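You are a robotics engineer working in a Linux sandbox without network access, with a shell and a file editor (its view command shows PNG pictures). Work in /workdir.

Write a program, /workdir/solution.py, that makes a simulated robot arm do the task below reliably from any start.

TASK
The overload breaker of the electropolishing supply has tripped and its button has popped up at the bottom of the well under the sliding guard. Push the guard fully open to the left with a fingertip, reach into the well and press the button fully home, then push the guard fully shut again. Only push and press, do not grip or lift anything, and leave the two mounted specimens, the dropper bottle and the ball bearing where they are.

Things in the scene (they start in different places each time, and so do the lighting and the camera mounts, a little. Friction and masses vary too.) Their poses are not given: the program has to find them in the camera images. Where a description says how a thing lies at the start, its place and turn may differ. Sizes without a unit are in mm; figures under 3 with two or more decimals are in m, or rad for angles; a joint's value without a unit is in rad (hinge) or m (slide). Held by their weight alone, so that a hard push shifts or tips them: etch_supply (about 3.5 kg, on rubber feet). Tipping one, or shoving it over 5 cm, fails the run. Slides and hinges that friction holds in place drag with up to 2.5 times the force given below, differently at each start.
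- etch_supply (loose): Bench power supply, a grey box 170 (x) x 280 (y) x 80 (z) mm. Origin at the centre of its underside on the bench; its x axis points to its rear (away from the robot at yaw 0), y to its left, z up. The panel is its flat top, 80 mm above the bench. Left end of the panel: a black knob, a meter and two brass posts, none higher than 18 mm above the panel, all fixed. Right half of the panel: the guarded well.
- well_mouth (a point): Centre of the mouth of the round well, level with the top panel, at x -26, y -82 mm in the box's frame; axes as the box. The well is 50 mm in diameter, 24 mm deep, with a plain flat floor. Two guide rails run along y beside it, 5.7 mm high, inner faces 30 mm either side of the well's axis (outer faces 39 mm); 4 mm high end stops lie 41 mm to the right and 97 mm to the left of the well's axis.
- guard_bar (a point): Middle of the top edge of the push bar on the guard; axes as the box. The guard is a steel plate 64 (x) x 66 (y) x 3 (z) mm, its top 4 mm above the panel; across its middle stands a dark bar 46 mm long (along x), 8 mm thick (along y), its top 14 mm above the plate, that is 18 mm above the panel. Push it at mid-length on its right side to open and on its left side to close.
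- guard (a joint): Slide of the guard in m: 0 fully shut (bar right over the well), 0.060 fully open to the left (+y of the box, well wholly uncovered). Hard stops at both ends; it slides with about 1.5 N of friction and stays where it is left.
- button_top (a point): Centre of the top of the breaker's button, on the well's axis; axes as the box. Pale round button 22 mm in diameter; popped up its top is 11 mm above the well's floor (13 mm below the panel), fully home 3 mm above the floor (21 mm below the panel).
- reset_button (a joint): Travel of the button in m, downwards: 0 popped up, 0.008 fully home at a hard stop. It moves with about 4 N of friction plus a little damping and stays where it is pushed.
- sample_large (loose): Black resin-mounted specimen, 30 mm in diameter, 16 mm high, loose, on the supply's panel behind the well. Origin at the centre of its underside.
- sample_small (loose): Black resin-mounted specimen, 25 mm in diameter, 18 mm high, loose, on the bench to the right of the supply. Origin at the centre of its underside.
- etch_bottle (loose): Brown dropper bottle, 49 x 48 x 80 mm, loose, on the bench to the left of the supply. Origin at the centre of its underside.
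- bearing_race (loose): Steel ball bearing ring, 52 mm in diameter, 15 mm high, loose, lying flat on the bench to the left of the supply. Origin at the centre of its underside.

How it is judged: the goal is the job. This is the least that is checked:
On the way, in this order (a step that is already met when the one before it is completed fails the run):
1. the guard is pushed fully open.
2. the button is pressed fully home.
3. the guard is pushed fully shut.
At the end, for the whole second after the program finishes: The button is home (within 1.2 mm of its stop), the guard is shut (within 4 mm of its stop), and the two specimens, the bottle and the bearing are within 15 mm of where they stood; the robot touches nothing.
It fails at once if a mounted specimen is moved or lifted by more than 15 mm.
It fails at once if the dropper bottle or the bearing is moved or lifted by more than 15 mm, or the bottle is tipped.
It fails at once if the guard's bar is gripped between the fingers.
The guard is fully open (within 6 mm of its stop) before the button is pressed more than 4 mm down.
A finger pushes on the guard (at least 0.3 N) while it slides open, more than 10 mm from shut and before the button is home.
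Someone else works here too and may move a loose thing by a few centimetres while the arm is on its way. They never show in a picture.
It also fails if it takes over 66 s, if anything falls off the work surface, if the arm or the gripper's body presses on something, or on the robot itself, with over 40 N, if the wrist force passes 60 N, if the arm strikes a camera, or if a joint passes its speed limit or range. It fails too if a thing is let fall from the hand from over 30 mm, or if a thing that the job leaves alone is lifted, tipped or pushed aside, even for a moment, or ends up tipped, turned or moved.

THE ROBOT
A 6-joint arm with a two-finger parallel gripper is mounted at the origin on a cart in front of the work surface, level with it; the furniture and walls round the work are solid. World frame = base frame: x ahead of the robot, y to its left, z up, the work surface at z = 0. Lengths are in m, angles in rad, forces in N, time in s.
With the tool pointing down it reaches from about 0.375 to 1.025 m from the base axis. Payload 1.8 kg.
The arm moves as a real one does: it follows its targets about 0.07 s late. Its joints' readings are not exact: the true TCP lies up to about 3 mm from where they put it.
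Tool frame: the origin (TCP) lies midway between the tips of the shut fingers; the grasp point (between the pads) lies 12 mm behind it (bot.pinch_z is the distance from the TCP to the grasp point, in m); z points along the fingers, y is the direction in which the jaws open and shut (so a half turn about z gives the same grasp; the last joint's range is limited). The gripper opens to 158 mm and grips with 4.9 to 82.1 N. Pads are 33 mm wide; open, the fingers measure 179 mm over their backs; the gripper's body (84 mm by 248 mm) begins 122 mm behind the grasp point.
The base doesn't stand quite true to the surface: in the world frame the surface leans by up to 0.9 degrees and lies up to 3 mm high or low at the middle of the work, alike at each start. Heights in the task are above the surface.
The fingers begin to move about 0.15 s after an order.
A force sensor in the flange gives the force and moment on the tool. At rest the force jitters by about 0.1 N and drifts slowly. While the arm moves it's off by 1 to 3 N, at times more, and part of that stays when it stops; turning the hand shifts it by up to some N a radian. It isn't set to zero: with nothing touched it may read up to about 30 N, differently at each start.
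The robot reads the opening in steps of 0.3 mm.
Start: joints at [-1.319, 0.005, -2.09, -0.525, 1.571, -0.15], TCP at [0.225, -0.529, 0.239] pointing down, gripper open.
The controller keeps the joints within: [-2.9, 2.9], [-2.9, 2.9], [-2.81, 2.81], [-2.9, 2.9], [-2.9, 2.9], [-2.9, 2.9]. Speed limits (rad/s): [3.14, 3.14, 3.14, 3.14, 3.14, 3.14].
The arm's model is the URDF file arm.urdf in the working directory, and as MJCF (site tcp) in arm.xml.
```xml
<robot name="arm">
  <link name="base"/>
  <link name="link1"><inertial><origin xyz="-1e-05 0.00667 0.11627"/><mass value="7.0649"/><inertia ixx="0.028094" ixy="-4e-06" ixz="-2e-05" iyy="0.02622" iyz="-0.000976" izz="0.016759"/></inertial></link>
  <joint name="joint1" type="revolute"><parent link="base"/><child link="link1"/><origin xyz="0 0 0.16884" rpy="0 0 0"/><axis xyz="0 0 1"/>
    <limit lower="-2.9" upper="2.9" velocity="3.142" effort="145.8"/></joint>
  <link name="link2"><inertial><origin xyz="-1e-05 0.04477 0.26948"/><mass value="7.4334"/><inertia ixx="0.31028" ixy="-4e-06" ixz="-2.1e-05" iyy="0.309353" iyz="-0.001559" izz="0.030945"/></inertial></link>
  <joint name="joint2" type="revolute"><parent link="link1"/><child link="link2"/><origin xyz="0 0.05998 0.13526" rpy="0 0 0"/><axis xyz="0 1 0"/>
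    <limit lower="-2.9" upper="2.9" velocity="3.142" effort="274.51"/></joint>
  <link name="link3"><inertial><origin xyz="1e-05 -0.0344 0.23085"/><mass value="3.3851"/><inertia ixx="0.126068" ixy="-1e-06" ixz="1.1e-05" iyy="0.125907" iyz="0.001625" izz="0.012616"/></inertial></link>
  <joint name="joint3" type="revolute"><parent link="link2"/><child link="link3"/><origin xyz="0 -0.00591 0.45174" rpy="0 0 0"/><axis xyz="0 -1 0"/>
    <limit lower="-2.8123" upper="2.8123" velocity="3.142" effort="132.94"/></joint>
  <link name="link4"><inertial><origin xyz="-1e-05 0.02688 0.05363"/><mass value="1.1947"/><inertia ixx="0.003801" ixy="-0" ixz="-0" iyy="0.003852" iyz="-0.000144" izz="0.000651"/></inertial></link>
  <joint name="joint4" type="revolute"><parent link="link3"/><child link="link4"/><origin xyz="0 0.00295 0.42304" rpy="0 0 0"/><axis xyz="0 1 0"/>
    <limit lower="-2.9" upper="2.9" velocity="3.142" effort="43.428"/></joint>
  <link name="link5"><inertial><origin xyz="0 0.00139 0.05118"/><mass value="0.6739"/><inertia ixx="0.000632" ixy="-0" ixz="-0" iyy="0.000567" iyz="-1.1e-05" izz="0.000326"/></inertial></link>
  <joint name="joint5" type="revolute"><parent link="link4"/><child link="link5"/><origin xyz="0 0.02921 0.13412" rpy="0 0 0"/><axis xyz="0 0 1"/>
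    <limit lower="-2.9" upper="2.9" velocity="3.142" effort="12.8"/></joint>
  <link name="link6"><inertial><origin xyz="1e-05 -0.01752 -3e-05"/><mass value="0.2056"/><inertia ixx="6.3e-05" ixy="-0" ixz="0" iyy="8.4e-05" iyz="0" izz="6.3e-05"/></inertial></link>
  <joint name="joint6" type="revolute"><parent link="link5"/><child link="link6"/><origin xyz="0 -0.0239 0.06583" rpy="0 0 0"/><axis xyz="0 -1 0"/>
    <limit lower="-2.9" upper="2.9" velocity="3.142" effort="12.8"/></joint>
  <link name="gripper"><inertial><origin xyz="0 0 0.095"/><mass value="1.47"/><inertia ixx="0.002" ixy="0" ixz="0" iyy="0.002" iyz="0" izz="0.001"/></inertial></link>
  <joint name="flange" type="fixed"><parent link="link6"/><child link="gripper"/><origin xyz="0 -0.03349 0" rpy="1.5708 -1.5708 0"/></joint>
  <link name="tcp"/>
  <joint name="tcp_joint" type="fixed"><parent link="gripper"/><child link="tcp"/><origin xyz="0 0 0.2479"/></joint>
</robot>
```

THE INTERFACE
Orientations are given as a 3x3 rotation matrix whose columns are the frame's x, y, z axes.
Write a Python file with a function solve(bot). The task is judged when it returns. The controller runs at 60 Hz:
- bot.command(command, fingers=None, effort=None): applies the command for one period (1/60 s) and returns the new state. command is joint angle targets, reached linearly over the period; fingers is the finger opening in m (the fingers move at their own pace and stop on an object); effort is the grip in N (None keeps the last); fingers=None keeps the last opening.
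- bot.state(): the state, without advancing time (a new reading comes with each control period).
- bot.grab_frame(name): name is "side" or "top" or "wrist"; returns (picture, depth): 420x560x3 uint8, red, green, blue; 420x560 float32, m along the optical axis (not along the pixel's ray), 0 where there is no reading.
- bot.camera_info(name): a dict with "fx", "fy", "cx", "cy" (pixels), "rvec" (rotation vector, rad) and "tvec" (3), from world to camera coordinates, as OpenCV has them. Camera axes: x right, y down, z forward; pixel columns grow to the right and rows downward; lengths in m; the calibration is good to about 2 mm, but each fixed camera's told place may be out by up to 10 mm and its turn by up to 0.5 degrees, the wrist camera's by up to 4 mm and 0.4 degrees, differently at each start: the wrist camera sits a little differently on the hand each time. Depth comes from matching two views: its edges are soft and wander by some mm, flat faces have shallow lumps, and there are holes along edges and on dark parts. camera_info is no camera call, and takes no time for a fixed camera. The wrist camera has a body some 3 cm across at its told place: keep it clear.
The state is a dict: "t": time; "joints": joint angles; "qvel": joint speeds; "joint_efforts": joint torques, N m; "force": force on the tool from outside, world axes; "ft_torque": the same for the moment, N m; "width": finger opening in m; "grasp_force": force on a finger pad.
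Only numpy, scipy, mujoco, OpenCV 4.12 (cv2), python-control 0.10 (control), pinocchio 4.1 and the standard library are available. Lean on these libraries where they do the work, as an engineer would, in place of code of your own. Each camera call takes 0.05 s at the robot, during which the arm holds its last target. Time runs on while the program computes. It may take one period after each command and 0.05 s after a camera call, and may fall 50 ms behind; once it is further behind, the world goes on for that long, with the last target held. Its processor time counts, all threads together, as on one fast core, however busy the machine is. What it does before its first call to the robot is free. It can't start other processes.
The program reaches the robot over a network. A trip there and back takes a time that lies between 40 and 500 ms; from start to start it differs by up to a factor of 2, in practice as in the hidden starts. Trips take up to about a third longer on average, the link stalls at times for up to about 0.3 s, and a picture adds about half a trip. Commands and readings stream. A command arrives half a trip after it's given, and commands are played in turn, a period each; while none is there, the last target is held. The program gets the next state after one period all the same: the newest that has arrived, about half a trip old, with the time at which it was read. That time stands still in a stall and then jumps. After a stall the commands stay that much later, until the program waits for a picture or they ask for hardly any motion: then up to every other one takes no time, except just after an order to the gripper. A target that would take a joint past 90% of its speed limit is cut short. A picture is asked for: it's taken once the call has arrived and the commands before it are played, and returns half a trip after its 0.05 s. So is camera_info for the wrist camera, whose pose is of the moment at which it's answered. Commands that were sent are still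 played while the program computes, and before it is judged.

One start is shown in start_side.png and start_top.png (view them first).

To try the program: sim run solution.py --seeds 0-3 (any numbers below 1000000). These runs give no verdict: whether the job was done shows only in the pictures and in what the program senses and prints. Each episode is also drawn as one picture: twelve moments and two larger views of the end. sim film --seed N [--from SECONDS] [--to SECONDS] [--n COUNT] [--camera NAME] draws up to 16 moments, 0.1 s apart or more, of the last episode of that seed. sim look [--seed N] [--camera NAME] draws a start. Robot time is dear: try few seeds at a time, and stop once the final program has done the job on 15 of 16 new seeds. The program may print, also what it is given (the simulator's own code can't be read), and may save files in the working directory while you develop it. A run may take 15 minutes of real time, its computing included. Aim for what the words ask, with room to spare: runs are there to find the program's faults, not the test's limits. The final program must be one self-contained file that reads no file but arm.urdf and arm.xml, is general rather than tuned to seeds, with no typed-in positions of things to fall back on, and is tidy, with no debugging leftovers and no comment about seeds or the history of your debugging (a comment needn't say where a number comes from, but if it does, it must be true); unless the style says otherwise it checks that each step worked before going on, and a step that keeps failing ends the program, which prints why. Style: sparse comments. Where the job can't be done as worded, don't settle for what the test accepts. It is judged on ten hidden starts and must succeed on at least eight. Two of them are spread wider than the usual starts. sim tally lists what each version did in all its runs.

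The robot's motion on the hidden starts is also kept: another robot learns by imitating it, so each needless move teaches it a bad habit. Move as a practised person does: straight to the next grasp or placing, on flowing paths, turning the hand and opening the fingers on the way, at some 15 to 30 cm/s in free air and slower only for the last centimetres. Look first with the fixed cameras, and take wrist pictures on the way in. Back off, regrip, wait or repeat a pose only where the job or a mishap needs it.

View /workdir/start_side.png

View /workdir/start_top.png

```bash
cd /workdir; ls -la; cat arm.xml; sim --help; nproc
```

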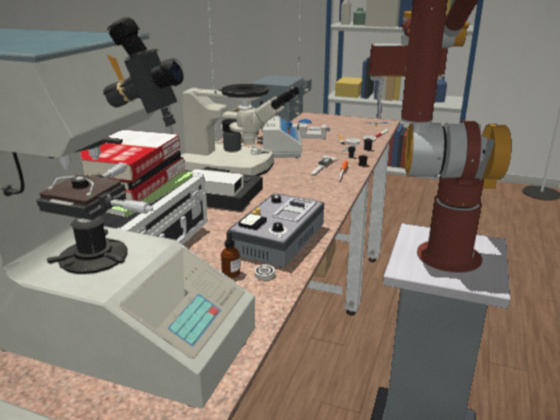

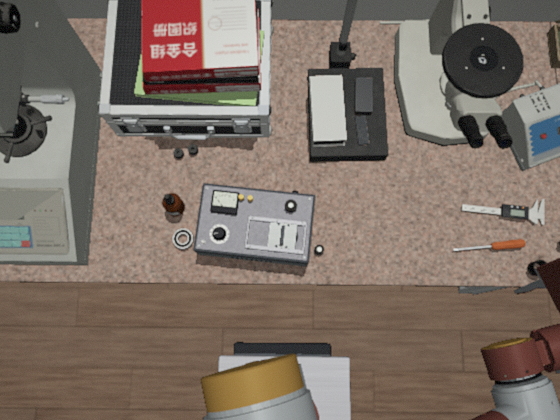

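```text
total 744
drwxr-xr-x  3 agent agent   4096 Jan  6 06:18 .
drwxr-xr-x 23 root  root    4096 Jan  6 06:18 ..
-rw-r--r--  1 agent agent   3046 Jan  1  1970 arm.urdf
-rw-r--r--  1 agent agent   2087 Jan  1  1970 arm.xml
drwxr-xr-x  2 agent agent   4096 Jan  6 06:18 pics
-rw-r--r--  1 agent agent 353382 Jan  1  1970 start_side.png
-rw-r--r--  1 agent agent 382757 Jan  1  1970 start_top.png
<mujoco model="arm">
  <compiler angle="radian" eulerseq="XYZ"/>
  <worldbody>
    <body name="link1" pos="0 0 0.16884" euler="0 0 0">
      <joint name="joint1" axis="0 0 1" range="-2.9 2.9" armature="2.21"/>
      <inertial pos="-1e-05 0.00667 0.11627" mass="7.0649" fullinertia="0.028094 0.02622 0.016759 -4e-06 -2e-05 -0.000976"/>
      <body name="link2" pos="0 0.05998 0.13526" euler="0 0 0">
        <joint name="joint2" axis="0 1 0" range="-2.9 2.9" armature="5.34"/>
        <inertial pos="-1e-05 0.04477 0.26948" mass="7.4334" fullinertia="0.31028 0.309353 0.030945 -4e-06 -2.1e-05 -0.001559"/>
        <body name="link3" pos="0 -0.00591 0.45174" euler="0 0 0">
          <joint name="joint3" axis="0 -1 0" range="-2.8123 2.8123" armature="1.81"/>
          <inertial pos="1e-05 -0.0344 0.23085" mass="3.3851" fullinertia="0.126068 0.125907 0.012616 -1e-06 1.1e-05 0.001625"/>
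          <body name="link4" pos="0 0.00295 0.42304" euler="0 0 0">
            <joint name="joint4" axis="0 1 0" range="-2.9 2.9" armature="0.324"/>
            <inertial pos="-1e-05 0.02688 0.05363" mass="1.1947" fullinertia="0.003801 0.003852 0.000651 -0 -0 -0.000144"/>
            <body name="link5" pos="0 0.02921 0.13412" euler="0 0 0">
              <joint name="joint5" axis="0 0 1" range="-2.9 2.9" armature="0.0776"/>
              <inertial pos="0 0.00139 0.05118" mass="0.6739" fullinertia="0.000632 0.000567 0.000326 -0 -0 -1.1e-05"/>
              <body name="link6" pos="0 -0.0239 0.06583" euler="0 0 0">
                <joint name="joint6" axis="0 -1 0" range="-2.9 2.9" armature="0.0645"/>
                <inertial pos="1e-05 -0.01752 -3e-05" mass="0.2056" fullinertia="6.3e-05 8.4e-05 6.3e-05 -0 0 0"/>
                <body name="gripper" pos="0 -0.03349 0" euler="1.5708 -1.5708 0">
                  <inertial pos="0 0 0.095" mass="1.47" diaginertia="0.002 0.002 0.001"/>
                  <site name="tcp" pos="0 0 0.2479"/>
                </body>
              </body>
            </body>
          </body>
        </body>
      </body>
    </body>
  </worldbody>
</mujoco>usage: sim [-h] {run,look,film,tally} ...

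positional arguments:
  {run,look,film,tally}

options:
  -h, --help            show this help message and exit
4
```

```bash
cd /workdir; sim run --help; sim look --help; sim film --help; mkdir -p dev; cat > dev/grab.py <<'E'
import numpy as np, pickle, time, os
def solve(bot):
    d={}
    print(bot.state(), bot.pinch_z, [a for a in dir(bot) if not a.startswith('_')])
    for n in ['top','side','wrist']:
        d[n]=(*bot.grab_frame(n),bot.camera_info(n)); print(n,d[n][2],bot.state()['t'])
    d['s']=bot.state()
    pickle.dump(d,open('dev/g_%d.pkl'%time.time_ns(),'wb'))
E
sim run dev/grab.py --seeds 0-5; ls dev pics
```

```text
usage: sim run [-h] [--seeds SEEDS] [--film] program

positional arguments:
  program

options:
  -h, --help     show this help message and exit
  --seeds SEEDS
  --film
usage: sim look [-h] [--seed SEED] [--camera CAMERA]

options:
  -h, --help       show this help message and exit
  --seed SEED
  --camera CAMERA
usage: sim film [-h] [--seed SEED] [--from START] [--to STOP] [--n N]
                [--camera CAMERA]

options:
  -h, --help       show this help message and exit
  --seed SEED
  --from START
  --to STOP
  --n N
  --camera CAMERA
seed 0: ran (1.85 s)
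  peaks (forces smoothed over 0.04 s; joint_speed as a share of its limit): {'wrist_N': 0.13, 'joint_speed': 0.0}
  printed:
    {'t': 0.0, 'joints': array([-1.31945141,  0.00551816, -2.0905    , -0.51831206,  1.57084478,
           -0.15050628]), 'qvel': array([-0.00224363, -0.0005321 ,  0.00029404,  0.0005363 , -0.00425314,
            0.00016329]), 'joint_efforts': array([-3.47535050e-02, -3.76512407e+01,  3.11935361e+01, -5.57048233e+00,
           -1.15646489e-02,  1.63414607e-02]), 'force': array([ 2.86315284,  5.07914748, -8.48053516]), 'ft_torque': array([ 0.16294076, -0.01902724,  0.04495324]), 'grasp_force': 0.0, 'width': 0.15779} 0.0115 ['PlanningError', 'camera_info', 'command', 'grab_frame', 'pinch_z', 'state']
    top {'fx': 542.2676274510147, 'fy': 542.2676274510147, 'cx': 276.05823035286085, 'cy': 209.058443726429, 'rvec': array([ 2.0982777 , -2.11550286,  0.21049023]), 'tvec': array([0.04625361, 0.51389887, 1.29185662])} 0.1167
    side {'fx': 511.89340076999616, 'fy': 511.89340076999616, 'cx': 280.60200348665, 'cy': 211.2115549679344, 'rvec': array([ 0.42512158, -2.46519257,  1.56025889]), 'tvec': array([0.46298063, 0.12898632, 1.41071459])} 0.2667
    wrist {'fx': 346.18788836997726, 'fy': 346.18788836997726, 'cx': 278.0836627547235, 'cy': 206.85267175391795, 'rvec': array([-0.61697347,  3.02263614,  0.31171871]), 'tvec': array([4.38915035e-04, 5.33113365e-01, 5.86260061e-01])} 0.5167
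seed 1: ran (1.81 s)
  peaks (forces smoothed over 0.04 s; joint_speed as a share of its limit): {'wrist_N': 0.13, 'joint_speed': 0.0}
  printed:
    {'t': 0.0, 'joints': array([-1.3194488 ,  0.00552055, -2.09050364, -0.51831465,  1.57084552,
           -0.15049939]), 'qvel': array([-0.00281907, -0.00012646,  0.00041677,  0.00084799, -0.00265187,
            0.00088937]), 'joint_efforts': array([-2.58503949e-02, -3.77050778e+01,  3.12138560e+01, -5.56438522e+00,
            3.38036188e-02,  3.81516456e-02]), 'force': array([ 0.63927491, -5.14428612, -2.19497397]), 'ft_torque': array([0.02244828, 0.00912627, 0.0059605 ]), 'grasp_force': 0.0, 'width': 0.15779} 0.0115 ['PlanningError', 'camera_info', 'command', 'grab_frame', 'pinch_z', 'state']
    top {'fx': 542.2676274510147, 'fy': 542.2676274510147, 'cx': 276.05823035286085, 'cy': 209.058443726429, 'rvec': array([ 2.09933175, -2.14144894,  0.18687412]), 'tvec': array([0.04000073, 0.47573666, 1.29737143])} 0.1167
    side {'fx': 511.89340076999616, 'fy': 511.89340076999616, 'cx': 280.60200348665, 'cy': 211.2115549679344, 'rvec': array([ 0.41335499, -2.4907374 ,  1.55271389]), 'tvec': array([0.45686945, 0.12941985, 1.42910937])} 0.2667
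    wrist {'fx': 346.18788836997726, 'fy': 346.18788836997726, 'cx': 278.0836627547235, 'cy': 206.85267175391795, 'rvec': array([-0.61703031,  3.02265849,  0.31172645]), 'tvec': array([4.56851654e-04, 5.33112617e-01, 5.86256081e-01])} 0.4833
seed 2: ran (1.81 s)
  peaks (forces smoothed over 0.04 s; joint_speed as a share of its limit): {'wrist_N': 0.13, 'joint_speed': 0.0}
  printed:
    {'t': 0.0, 'joints': array([-1.3194453 ,  0.00552064, -2.09050196, -0.5183123 ,  1.57084268,
           -0.1504973 ]), 'qvel': array([-0.00292284, -0.000646  ,  0.00165652,  0.00118286, -0.00305508,
           -0.00044858]), 'joint_efforts': array([-3.46060157e-02, -3.77412677e+01,  3.11919316e+01, -5.57130079e+00,
           -7.83930549e-03, -2.96548320e-02]), 'force': array([-0.21785975, -1.71184207, -7.35818602]), 'ft_torque': array([ 0.04742699, -0.10727632,  0.02535768]), 'grasp_force': 0.0, 'width': 0.15779} 0.0115 ['PlanningError', 'camera_info', 'command', 'grab_frame', 'pinch_z', 'state']
    top {'fx': 542.2676274510147, 'fy': 542.2676274510147, 'cx': 276.05823035286085, 'cy': 209.058443726429, 'rvec': array([ 2.07625747, -2.13389855,  0.19843252]), 'tvec': array([0.04507251, 0.49934818, 1.32165057])} 0.2083
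    side {'fx': 511.89340076999616, 'fy': 511.89340076999616, 'cx': 280.60200348665, 'cy': 211.2115549679344, 'rvec': array([ 0.41714136, -2.46552034,  1.53805777]), 'tvec': array([0.50086949, 0.1283349 , 1.40993452])} 0.3333
    wrist {'fx': 346.18788836997726, 'fy': 346.18788836997726, 'cx': 278.0836627547235, 'cy': 206.85267175391795, 'rvec': array([-0.61700098,  3.02264657,  0.31172019]), 'tvec': array([4.41117560e-04, 5.33115137e-01, 5.86258208e-01])} 0.4833
seed 3: ran (1.68 s)
  peaks (forces smoothed over 0.04 s; joint_speed as a share of its limit): {'wrist_N': 0.13, 'joint_speed': 0.0}
  printed:
    {'t': 0.0, 'joints': array([-1.31944782,  0.00552017, -2.09050456, -0.51831259,  1.57084902,
           -0.15050076]), 'qvel': array([-0.00305988,  0.00014262,  0.00121842,  0.0013485 , -0.00372368,
           -0.00025317]), 'joint_efforts': array([-6.89683978e-02, -3.78020702e+01,  3.11826823e+01, -5.52524017e+00,
            1.15345113e-02, -5.96855437e-03]), 'force': array([2.48925938, 0.1946657 , 0.63224054]), 'ft_torque': array([-0.01256293, -0.03126368,  0.02800344]), 'grasp_force': 0.0, 'width': 0.15779} 0.0115 ['PlanningError', 'camera_info', 'command', 'grab_frame', 'pinch_z', 'state']
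    top {'fx': 542.2676274510147, 'fy': 542.2676274510147, 'cx': 276.05823035286085, 'cy': 209.058443726429, 'rvec': array([ 2.1355349 , -2.09662206,  0.19278072]), 'tvec': array([0.01810212, 0.49553371, 1.31991745])} 0.0833
    side {'fx': 511.89340076999616, 'fy': 511.89340076999616, 'cx': 280.60200348665, 'cy': 211.2115549679344, 'rvec': array([ 0.49620963, -2.47148137,  1.55964206]), 'tvec': array([0.47364157, 0.15255817, 1.41460636])} 0.2083
    wrist {'fx': 346.18788836997726, 'fy': 346.18788836997726, 'cx': 278.0836627547235, 'cy': 206.85267175391795, 'rvec': array([-0.61695831,  3.02262785,  0.3117464 ]), 'tvec': array([4.34392579e-04, 5.33100710e-01, 5.86257847e-01])} 0.3667
seed 4: ran (1.89 s)
  peaks (forces smoothed over 0.04 s; joint_speed as a share of its limit): {'wrist_N': 0.13, 'joint_speed': 0.0}
  printed:
    {'t': 0.0, 'joints': array([-1.31944819,  0.00552066, -2.0905027 , -0.51831051,  1.57084606,
           -0.15050094]), 'qvel': array([-2.75069073e-03, -7.60962144e-05,  8.90666334e-04,  5.11186091e-04,
           -3.94336382e-03,  3.61233824e-04]), 'joint_efforts': array([-4.17660068e-02, -3.77731226e+01,  3.11824984e+01, -5.55501960e+00,
           -4.45560698e-02, -2.25475951e-02]), 'force': array([-6.42732269, -0.72375755, -1.83714571]), 'ft_torque': array([-0.03132752,  0.1735037 ,  0.06155389]), 'grasp_force': 0.0, 'width': 0.15779} 0.0115 ['PlanningError', 'camera_info', 'command', 'grab_frame', 'pinch_z', 'state']
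    top {'fx': 542.2676274510147, 'fy': 542.2676274510147, 'cx': 276.05823035286085, 'cy': 209.058443726429, 'rvec': array([ 2.02470057, -2.18438423,  0.21194822]), 'tvec': array([0.05986273, 0.5085008 , 1.27909755])} 0.125
    side {'fx': 511.89340076999616, 'fy': 511.89340076999616, 'cx': 280.60200348665, 'cy': 211.2115549679344, 'rvec': array([ 0.48731297, -2.47003081,  1.56829311]), 'tvec': array([0.47387229, 0.16567377, 1.4198844 ])} 0.2917
    wrist {'fx': 346.18788836997726, 'fy': 346.18788836997726, 'cx': 278.0836627547235, 'cy': 206.85267175391795, 'rvec': array([-0.61699396,  3.02264562,  0.31172596]), 'tvec': array([4.45834073e-04, 5.33112564e-01, 5.86258530e-01])} 0.5583
seed 5: ran (1.96 s)
  peaks (forces smoothed over 0.04 s; joint_speed as a share of its limit): {'wrist_N': 0.13, 'joint_speed': 0.0}
  printed:
    {'t': 0.0, 'joints': array([-1.31944763,  0.0055179 , -2.09050337, -0.51831657,  1.57084656,
           -0.15050421]), 'qvel': array([-0.00243363,  0.00060507,  0.00072167,  0.00013992, -0.00330283,
            0.00015021]), 'joint_efforts': array([-3.77049914e-02, -3.78483694e+01,  3.11413763e+01, -5.53609660e+00,
           -5.55752500e-02,  1.90331495e-02]), 'force': array([ 0.98596456, -5.90994251, -1.2193251 ]), 'ft_torque': array([-0.42020453, -0.03991932, -0.16087794]), 'grasp_force': 0.0, 'width': 0.15779} 0.0115 ['PlanningError', 'camera_info', 'command', 'grab_frame', 'pinch_z', 'state']
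    top {'fx': 542.2676274510147, 'fy': 542.2676274510147, 'cx': 276.05823035286085, 'cy': 209.058443726429, 'rvec': array([ 2.05935981, -2.14439014,  0.21746395]), 'tvec': array([0.04646187, 0.50117186, 1.31159433])} 0.1
    side {'fx': 511.89340076999616, 'fy': 511.89340076999616, 'cx': 280.60200348665, 'cy': 211.2115549679344, 'rvec': array([ 0.40464032, -2.48307945,  1.53789901]), 'tvec': array([0.47857009, 0.11376967, 1.40761403])} 0.4583
    wrist {'fx': 346.18788836997726, 'fy': 346.18788836997726, 'cx': 278.0836627547235, 'cy': 206.85267175391795, 'rvec': array([-0.61701189,  3.02265345,  0.31171186]), 'tvec': array([4.46300122e-04, 5.33120311e-01, 5.86259233e-01])} 0.6333
6 run
dev:
g_1799216341195223200.pkl
g_1799216341309894291.pkl
g_1799216341366155421.pkl
g_1799216341638081449.pkl
g_1799216349669466410.pkl
g_1799216349726732451.pkl
grab.py

pics:
```

```bash
cd /workdir; cat > dev/v.py <<'E'
import numpy as np,pickle,glob,cv2,mujoco
from scipy.spatial.transform import Rotation as Ro
np.set_printoptions(precision=4,suppress=True)
rows=[]
m=mujoco.MjModel.from_xml_path('arm.xml');dd=mujoco.MjData(m)
def cloud(dep,c):
    v,u=np.indices(dep.shape);R=cv2.Rodrigues(c['rvec'])[0]
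    P=np.stack([(u-c['cx'])/c['fx']*dep,(v-c['cy'])/c['fy']*dep,dep],-1)
    return (P-c['tvec'])@R
for f in sorted(glob.glob('dev/g_*')):
    d=pickle.load(open(f,'rb'))
    im,dep,c=d['top'];P=cloud(dep,c)
    h=cv2.applyColorMap(np.clip(P[...,2]/0.12*255,0,255).astype('u1'),cv2.COLORMAP_TURBO);h[dep==0]=0
    s=np.s_[150:310,140:380]
    rows.append(np.hstack([cv2.resize(a[s],None,fx=2,fy=2,interpolation=cv2.INTER_CUBIC) for a in (im[...,::-1],h)]))
    for n in d:
        if n=='s':continue
        c=d[n][2];R=cv2.Rodrigues(c['rvec'])[0];print(n,-R.T@c['tvec'])
dd.qpos[:]=d['s']['joints'];mujoco.mj_kinematics(m,dd);Rt=dd.site_xmat[0].reshape(3,3);p=dd.site_xpos[0]
print(p,Rt);print(Rt.T@(-R.T@c['tvec']-p),Rt.T@R.T)
cv2.imwrite('dev/a.png',np.hstack([np.vstack(rows[:3]),np.vstack(rows[3:])]))
im,dep,c=d['top'];P=cloud(dep,c);h=cv2.applyColorMap(np.clip(P[...,2]/0.5*255,0,255).astype('u1'),cv2.COLORMAP_TURBO);h[dep==0]=0
cv2.imwrite('dev/b.png',np.hstack([d['wrist'][0][...,::-1],h]))
E
python3 dev/v.py
```

View /workdir/dev/a.png

View /workdir/dev/b.png

```text
top [0.2198 0.0111 1.3963]
side [0.0371 1.3051 0.742 ]
wrist [ 0.2518 -0.5901  0.4651]
top [0.2298 0.021  1.363 ]
side [0.0309 1.3077 0.7463]
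wrist [ 0.2518 -0.5901  0.4651]
top [0.2346 0.011  1.3903]
side [0.0127 1.3045 0.7395]
wrist [ 0.2518 -0.5901  0.4651]
top [0.2351 0.0301 1.3708]
side [0.0131 1.3033 0.7226]
wrist [ 0.2518 -0.5901  0.4651]
top [0.2087 0.0177 1.3892]
side [0.0396 1.2972 0.7342]
wrist [ 0.2518 -0.5901  0.4651]
top [0.2328 0.0186 1.3578]
side [0.0197 1.3075 0.747 ]
wrist [ 0.2518 -0.5901  0.4651]
[ 0.2244 -0.5272  0.2372] [[ 0.3911 -0.9204 -0.0016]
 [-0.9203 -0.3911  0.0065]
 [-0.0066 -0.001  -1.    ]]
[ 0.067  -0.0009 -0.2284] [[ 0.0009 -0.9803 -0.1976]
 [ 1.      0.0007  0.0011]
 [-0.0009 -0.1976  0.9803]]
```

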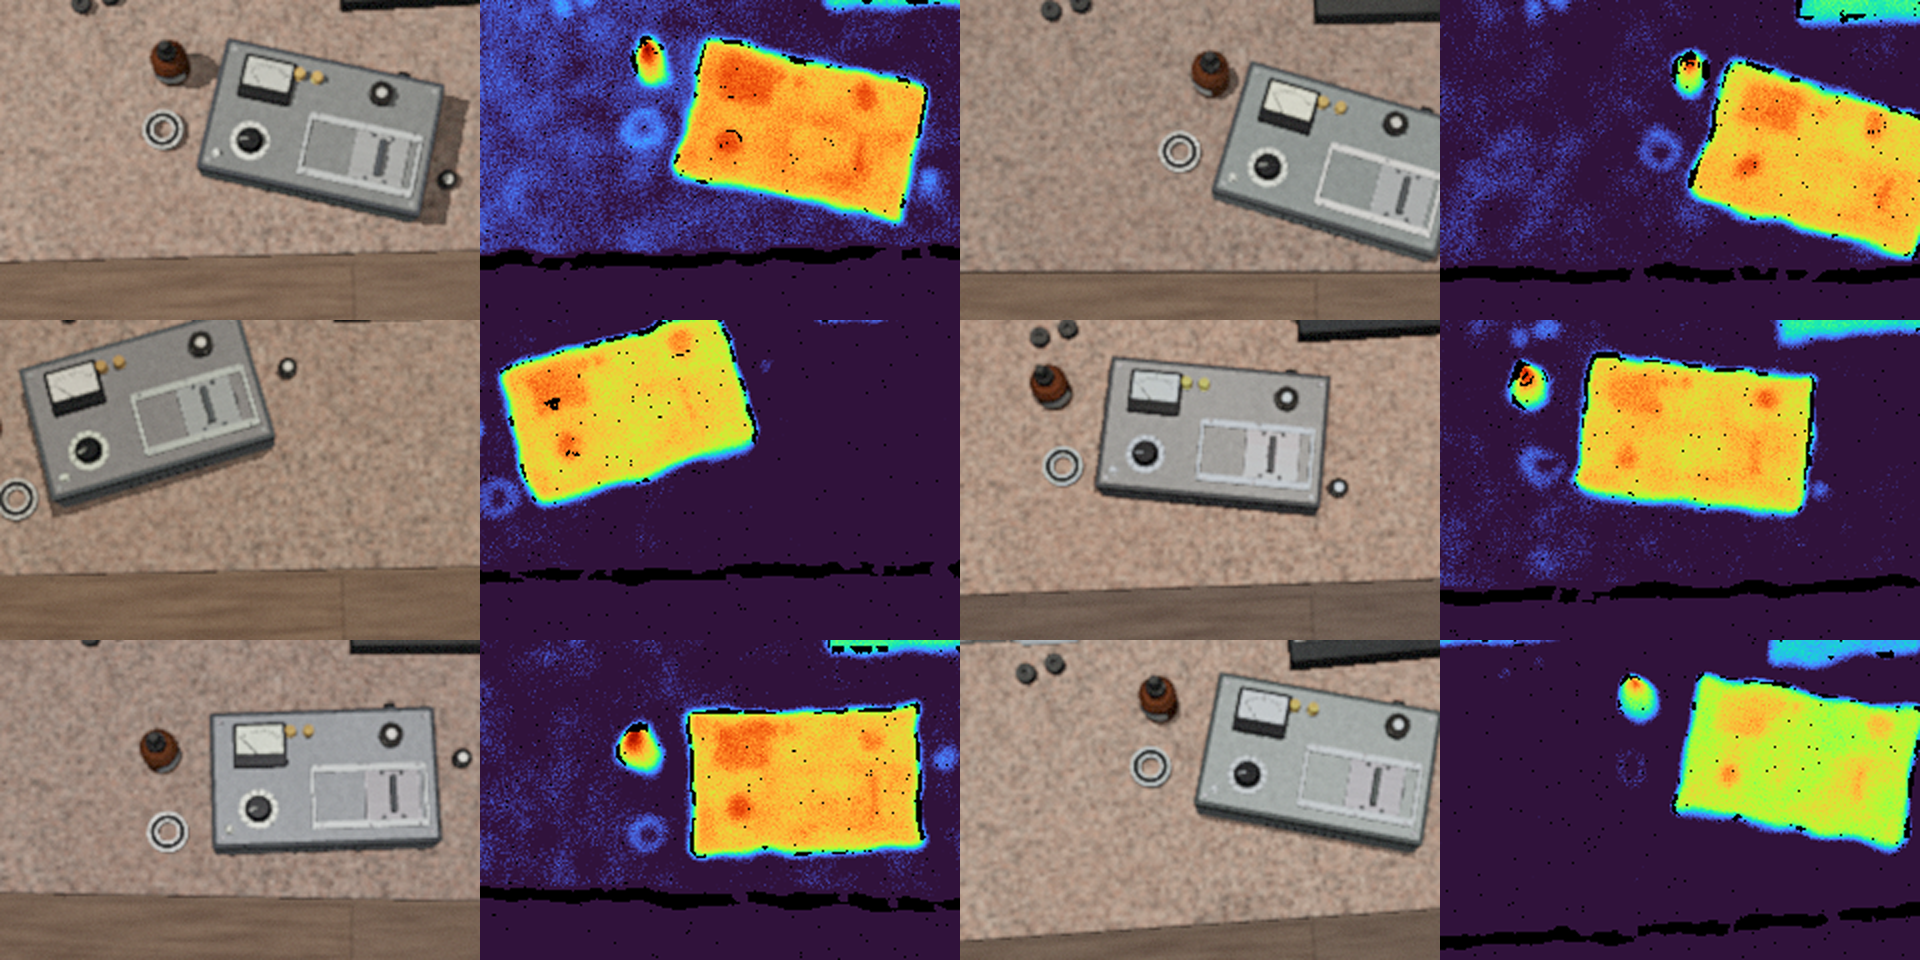

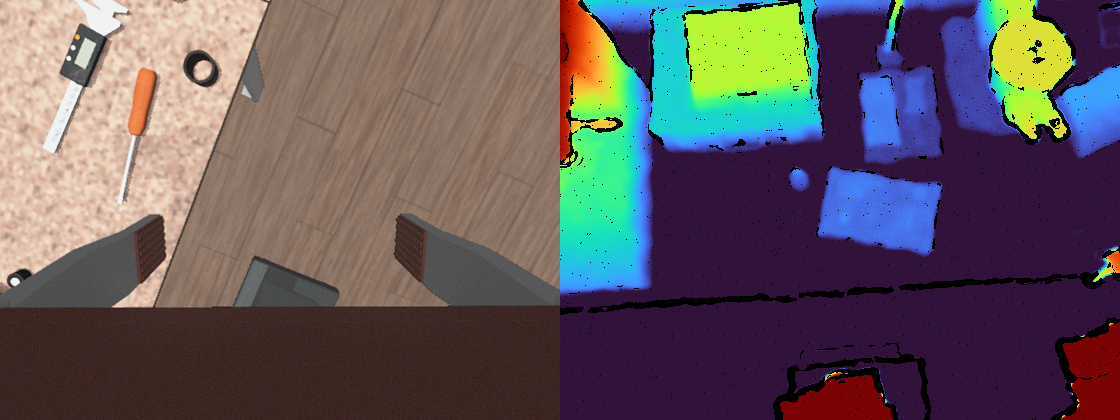

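```bash
cd /workdir; cat > dev/hover.py <<'E'
import numpy as np, pickle, time, cv2, mujoco
from scipy.spatial.transform import Rotation as Ro
m=mujoco.MjModel.from_xml_path('arm.xml');dd=mujoco.MjData(m)
def fk(q):
    dd.qpos[:]=q;mujoco.mj_kinematics(m,dd);return dd.site_xpos[0].copy(),dd.site_xmat[0].reshape(3,3).copy()
def ik(p,R,q):
    J=np.zeros((6,6))
    for _ in range(10):
        a,B=fk(q);e=np.r_[p-a,cv2.Rodrigues(R@B.T)[0].ravel()]
        if abs(e).max()<1e-6:break
        mujoco.mj_comPos(m,dd);mujoco.mj_jacSite(m,dd,J[:3],J[3:],0);q=q+np.linalg.solve(J,e)
    return q
def cloud(dep,c):
    v,u=np.indices(dep.shape);R=cv2.Rodrigues(c['rvec'])[0]
    P=np.stack([(u-c['cx'])/c['fx']*dep,(v-c['cy'])/c['fy']*dep,dep],-1)
    return (P-c['tvec'])@R
def down(y): return Ro.from_euler('z',y).as_matrix()@np.diag([1.,-1,-1])
def solve(bot):
    L=[];S=[]
    im,dep=bot.grab_frame('top');c=bot.camera_info('top');P=cloud(dep,c);L.append((im,dep,c,bot.state()))
    L.append((*bot.grab_frame('wrist'),bot.camera_info('wrist'),bot.state()))
    M=((P[...,2]>.045)&(P[...,2]<.125)&(dep>0)).astype('u1');M=cv2.morphologyEx(M,cv2.MORPH_CLOSE,np.ones((3,3)));M=cv2.morphologyEx(M,cv2.MORPH_OPEN,np.ones((7,7)))
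    n,lab=cv2.connectedComponents(M);best=None
    for i in range(1,n):
        pts=P[(lab==i)&(dep>0)][:,:2].astype('f4')
        if len(pts)<500:continue
        ce,(w,h),a=cv2.minAreaRect(pts)
        if w>h:w,h,a=h,w,a+90
        e=abs(w-.17)+abs(h-.28)
        if best is None or e<best[0]:best=(e,ce,np.radians((a+90)%180-90))
    print(best);_,ce,yaw=best
    B=Ro.from_euler('z',yaw).as_matrix();o=np.r_[ce,.08]
    q=bot.state()['joints'];p,R=fk(q)
    def go(p1,T):
        nonlocal q,p,R
        rv=Ro.from_matrix(down(yaw)@R.T).as_rotvec();N=int(T*60)
        for i in range(1,N+1):
            t=i/N;s=t**3*(10-15*t+6*t*t)
            q=ik(p+(p1-p)*s,Ro.from_rotvec(rv*s).as_matrix()@R,q);S.append((q,bot.command(q,0.)))
        p,R=p1,down(yaw)
    for xyz,T in (([-.026,-.105,.11],3),([-.026,-.105,.045],1),([-.026,-.06,.045],1)):
        go(o+B@xyz,T);L.append((*bot.grab_frame('wrist'),bot.camera_info('wrist'),bot.state()))
    L.append((*bot.grab_frame('side'),bot.camera_info('side'),bot.state()))
    pickle.dump((L,S,o,yaw),open('dev/h_%d.pkl'%time.time_ns(),'wb'))
E
sim run dev/hover.py --seeds 0-2; ls pics
cat > dev/v2.py <<'E'
import sys;sys.path.insert(0,'dev')
from hover import *
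import glob
rows=[]
for f in sorted(glob.glob('dev/h_*')):
    L,S,o,yaw=pickle.load(open(f,'rb'))
    r=[L[i][0][:310,:,::-1] for i in (2,3)]
    P=cloud(*L[3][1:3]);h=cv2.applyColorMap(np.clip((P[...,2]-.06)/0.1*255,0,255).astype('u1'),cv2.COLORMAP_TURBO);h[L[3][1]==0]=0
    rows.append(np.hstack(r+[h[:310]]))
cv2.imwrite('dev/a.png',np.vstack(rows))
E
python3 dev/v2.py
```

View /workdir/dev/a.png

```text
seed 0: ran (7.5 s)
  peaks (forces smoothed over 0.04 s; joint_speed as a share of its limit): {'wrist_N': 1.18, 'joint_speed': 0.15}
  printed:
    (0.017412456870079, (0.46293729543685913, -0.09036745131015778), np.float64(-0.29137352538837036))
seed 1: ran (7.47 s)
  peaks (forces smoothed over 0.04 s; joint_speed as a share of its limit): {'wrist_N': 6.58, 'joint_speed': 0.31}
  printed:
    (0.023666027188301048, (0.5198987722396851, 0.18508271872997284), np.float64(0.23403629961972325))
seed 2: ran (7.33 s)
  peaks (forces smoothed over 0.04 s; joint_speed as a share of its limit): {'wrist_N': 1.72, 'joint_speed': 0.18}
  printed:
    (0.02828069329261776, (0.48582902550697327, -0.028298377990722656), np.float64(-0.2613704857055922))
seed 0 drawn, picture: /workdir/pics/film_9_0.png
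seed 1 drawn, picture: /workdir/pics/film_9_1.png
seed 2 drawn, picture: /workdir/pics/film_9_2.png
3 run
film_9_0.png
film_9_1.png
film_9_2.png
```

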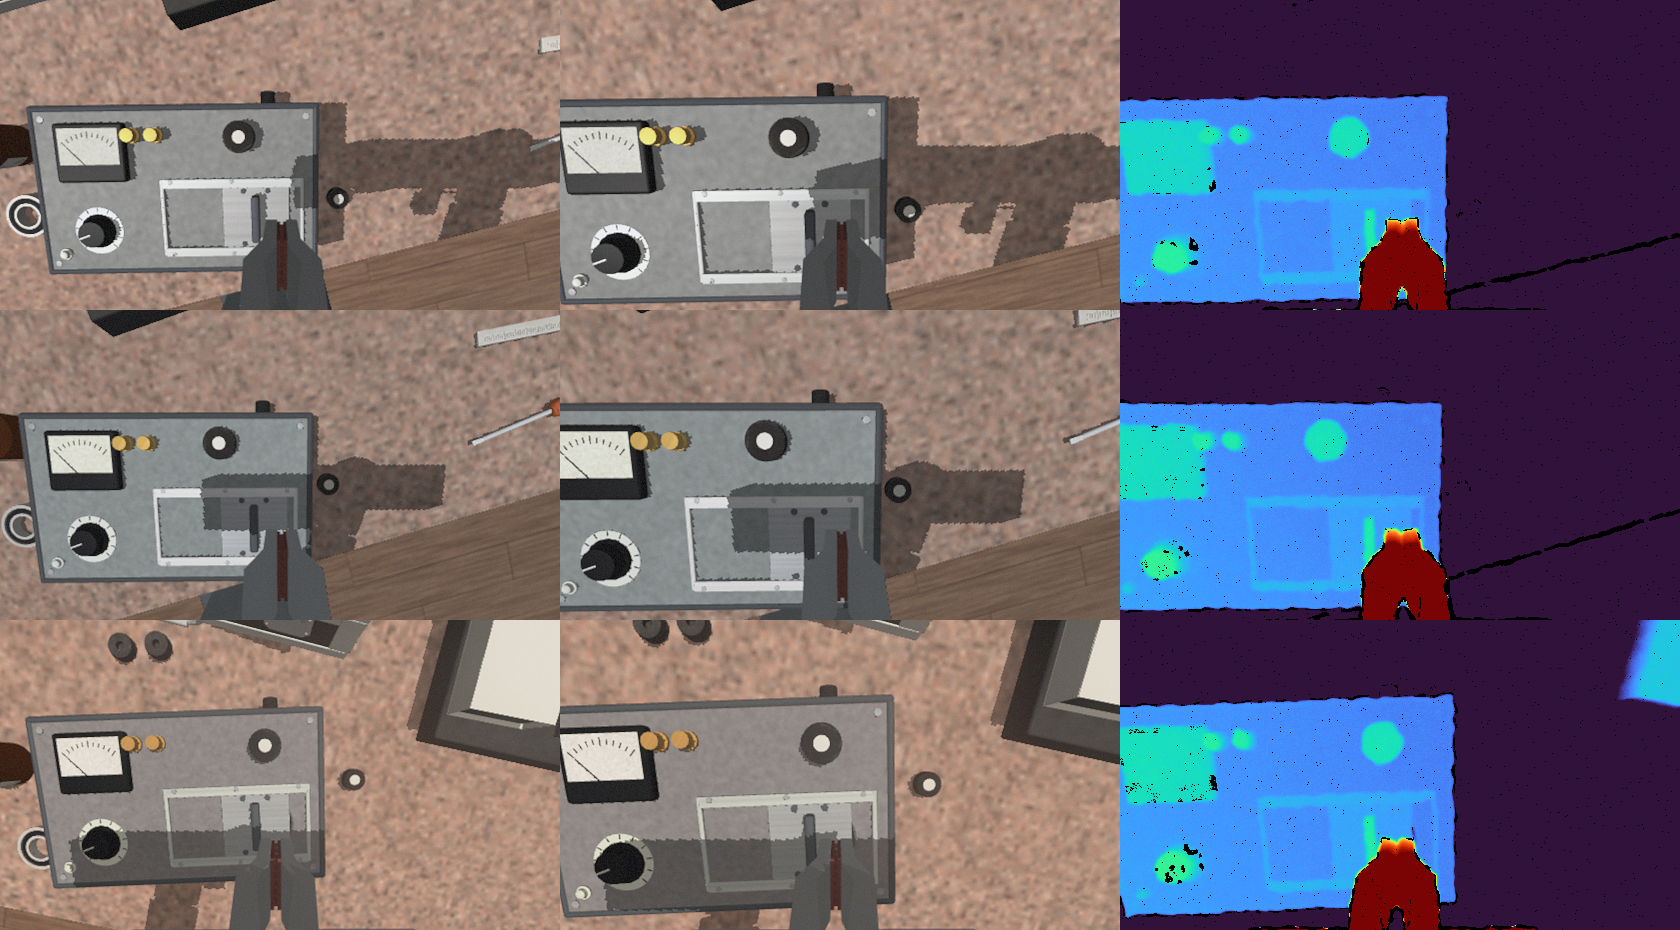

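```bash
cd /workdir; cat > dev/v3.py <<'E'
import sys;sys.path.insert(0,'dev')
from hover import *
import glob
np.set_printoptions(precision=4,suppress=True,linewidth=200)
rows=[]
for f in sorted(glob.glob('dev/h_*')):
    L,S,o,yaw=pickle.load(open(f,'rb'))
    print(f,len(S))
    for i in (1,2,3,4):
        im,dep,c,s=L[i];p,R=fk(s['joints']);Rc=cv2.Rodrigues(c['rvec'])[0]
        print(R.T@(-Rc.T@c['tvec']-p),Ro.from_matrix(R.T@Rc.T).as_rotvec(),s['t'],s['width'],s['force'],p)
    im,dep,c,s=L[2];p,R=fk(s['joints']);T=(cloud(dep,c)-p)@R*1e3
    for z in range(-70,10,5):
        k=(abs(T[...,2]-z)<2.5)&(dep>0)&(abs(T[...,1])<40)&(abs(T[...,0])<40)
        if k.sum():print(z,k.sum(),np.percentile(T[k][:,0],[5,50,95]),np.percentile(T[k][:,1],[1,50,99]))
    z=lambda a:cv2.resize(a,None,fx=4,fy=4,interpolation=cv2.INTER_CUBIC)
    h=cv2.applyColorMap(np.clip((T[...,2]+70)/80*255,0,255).astype('u1'),cv2.COLORMAP_TURBO)
    rows.append(np.hstack([z(L[2][0][200:300,230:330,::-1]),z(h[200:300,230:330]),z(L[1][0][200:300,90:190,::-1]),z(L[1][0][200:300,370:470,::-1])]))
    t=np.array([s['t'] for q,s in S]);print('stalls',[(round(a,2),round(b,2)) for a,b in zip(t,np.diff(t)) if b>.04])
    print('track',fk(S[-1][0])[0]-fk(L[4][3]['joints'])[0])
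cv2.imwrite('dev/a.png',np.vstack(rows))
E
python3 dev/v3.py
```

View /workdir/dev/a.png

View /workdir/pics/film_9_0.png

```text
dev/h_1799216445529438898.pkl 300
[ 0.067  -0.0008 -0.2284] [-0.1569 -0.1554  1.5644] 0.375 0.15779 [ 0.0162 -1.907  -7.7747] [ 0.2244 -0.5272  0.2372]
[ 0.067  -0.0009 -0.2284] [-0.1569 -0.1554  1.5643] 3.55 0.00031 [ 0.1472 -1.3387 -7.0162] [ 0.4334 -0.123   0.1898]
[ 0.0671 -0.0009 -0.2284] [-0.1568 -0.1553  1.5643] 4.725 0.00031 [ 0.4148 -0.9546 -6.4991] [ 0.4345 -0.1235  0.1254]
[ 0.0671 -0.0009 -0.2285] [-0.1568 -0.1553  1.5644] 5.8917 0.00031 [-0.2461 -1.3543 -6.8051] [ 0.4441 -0.0789  0.1243]
-70 369 [-12.9847   6.8981  13.7046] [-15.8534   6.6527  20.3503]
-65 328 [-13.7666   5.9946  13.28  ] [-12.3018   5.7873  17.4647]
-60 271 [-15.7979   6.2698  13.1584] [-16.9863   4.9182  19.8725]
-55 222 [-13.3291   8.4444  13.4343] [-12.3606   4.15    14.9438]
-50 221 [-14.5962   6.1897  13.5621] [-10.192    3.1755  19.6471]
-45 425 [-13.9002   1.5401  13.3645] [-9.2682  1.5517 14.6903]
-40 144 [-17.6959  11.4251  13.8159] [-9.5303  1.0258 13.6178]
-35 92 [-20.8397  12.6707  14.0138] [-20.5157   2.5648  25.0871]
-30 73 [ 2.554  12.5261 13.9668] [-13.0349   2.2923  19.0932]
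-25 75 [-2.3781 12.3539 13.9151] [-9.2802  1.7577 22.0456]
-20 69 [ 0.1791 12.4232 13.8685] [-7.9494  1.206  18.6007]
-15 58 [-5.5272 12.4615 13.5571] [-11.8654   0.6038  15.7224]
-10 44 [ 9.3206 12.4255 13.4935] [-7.8495  0.964  13.9907]
-5 31 [ 2.4904 11.863  12.9033] [-9.6555 -0.6593 25.4731]
0 15 [ 8.7619 11.3435 11.7764] [-8.1808  4.7529 12.1442]
5 19 [ 4.2392  9.5657 11.1785] [-9.5146  3.4945 13.1142]
stalls [(np.float64(3.37), np.float64(0.19)), (np.float64(4.54), np.float64(0.2))]
track [ 0.0011 -0.0006  0.0007]
dev/h_1799216445840308131.pkl 300
[ 0.067  -0.0009 -0.2284] [-0.1569 -0.1554  1.5643] 0.3667 0.15779 [ 2.5546  4.4561 -8.6309] [ 0.2244 -0.5272  0.2372]
[ 0.067  -0.0009 -0.2284] [-0.1569 -0.1554  1.5644] 3.5833 0.00031 [-2.6535  3.5677 -8.4443] [ 0.4079 -0.1836  0.1901]
[ 0.067  -0.0009 -0.2284] [-0.1569 -0.1554  1.5644] 4.7833 0.00031 [-2.236   3.7056 -8.6779] [ 0.4082 -0.1838  0.125 ]
[ 0.067  -0.0009 -0.2284] [-0.1569 -0.1554  1.5644] 6.0083 0.00031 [-2.1484  4.1323 -8.8525] [ 0.4213 -0.1404  0.1253]
-70 387 [-11.448    8.0665  13.8483] [-16.9017   7.0987  19.9581]
-65 361 [-12.4331   6.4409  13.8662] [-13.7597   5.7204  15.1711]
-60 285 [-15.2215   8.0975  13.8174] [-12.9872   4.4752  18.3609]
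-55 214 [-11.998    8.0235  13.7633] [-13.6214   1.6766  16.5733]
-50 233 [-13.2368   7.3894  13.7052] [-11.7355   3.1415  18.6036]
-45 421 [-14.1535   2.2545  13.5869] [-7.8772  1.5868 10.336 ]
-40 104 [-18.0745  12.1857  13.6394] [-15.5239   1.6003  12.7963]
-35 82 [-26.4207  12.4805  13.4372] [-8.5927  2.2154 22.7485]
-30 73 [-20.5028  12.4821  13.2297] [-7.9795  1.6869 22.5464]
-25 71 [ 9.7076 12.6105 13.1162] [-17.0772   2.3347  12.2078]
-20 71 [ 7.8174 12.636  13.2422] [-8.1908  2.3993 16.1761]
-15 68 [10.7388 12.7054 13.4731] [-8.3312  1.557  18.816 ]
-10 47 [ 5.9098 12.7259 13.564 ] [-8.4927  1.3971 13.3948]
-5 27 [ 8.21   12.1112 13.1929] [-9.2088  0.6516 12.2283]
0 25 [ 6.74   10.9247 12.269 ] [-9.5471  1.361  13.5695]
5 10 [ 3.5877  8.5348 10.3073] [-9.7583 -0.9977 13.639 ]
stalls [(np.float64(0.72), np.float64(0.05)), (np.float64(3.38), np.float64(0.22)), (np.float64(4.58), np.float64(0.22))]
track [-0.0005  0.     -0.0003]
dev/h_1799216446050190225.pkl 300
[ 0.067  -0.0009 -0.2284] [-0.1569 -0.1554  1.5643] 0.3333 0.15779 [ 0.6549 -5.2535 -2.3851] [ 0.2244 -0.5272  0.2372]
[ 0.067  -0.0009 -0.2284] [-0.1569 -0.1554  1.5643] 3.55 0.00031 [ 1.8646  0.2507 -2.177 ] [0.5187 0.077  0.1899]
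[ 0.0671 -0.0009 -0.2285] [-0.1568 -0.1553  1.5643] 4.775 0.00031 [ 1.7455  0.1331 -1.6087] [0.5197 0.0768 0.1253]
[ 0.067  -0.0009 -0.2284] [-0.1569 -0.1554  1.5643] 5.975 0.00031 [ 1.3638 -0.4516 -2.1028] [0.5084 0.1208 0.1249]
-70 333 [-11.2511   9.8133  13.6588] [-17.9189  -7.6596  14.9396]
-65 384 [-12.5177   8.4685  14.2321] [-19.2049  -6.7359  13.732 ]
-60 305 [-14.9102   7.9604  14.3552] [-18.4705  -5.8262  17.5149]
-55 217 [-11.6409   9.344   14.524 ] [-21.1607   0.8754  14.7882]
-50 219 [-19.2049   4.9611  14.2449] [-23.1717  -4.4993  10.4606]
-45 441 [-13.5665   0.2187  13.6961] [-11.0946  -1.8085   9.6155]
-40 173 [-15.5293   7.5338  13.8486] [-24.786   -2.3837   7.3774]
-35 97 [-20.4852  12.8492  13.9579] [-23.5704  -2.4326  17.7541]
-30 82 [-20.2176  12.7733  13.8929] [-25.6194  -1.2688  16.9654]
-25 87 [-21.2574  12.9354  13.8998] [-27.2584  -2.5541  14.2512]
-20 77 [-12.1134  12.9102  13.7487] [-17.6127  -0.0613  18.454 ]
-15 58 [-18.3327  12.8947  13.6986] [-11.0901  -0.9897  23.5491]
-10 45 [-14.8628  12.7671  13.5824] [-21.9672  -0.0291  23.9677]
-5 31 [-0.0688 12.0163 13.1362] [-25.7799  -0.6673  14.9497]
0 18 [-8.5955 11.0678 12.2922] [-27.3053  -4.0449  15.7965]
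5 13 [-5.8323  9.9975 11.2297] [-14.5744   1.4028  23.6836]
stalls [(np.float64(1.47), np.float64(0.06)), (np.float64(3.32), np.float64(0.24)), (np.float64(4.56), np.float64(0.22))]
track [ 0.0001 -0.0001  0.0001]
```

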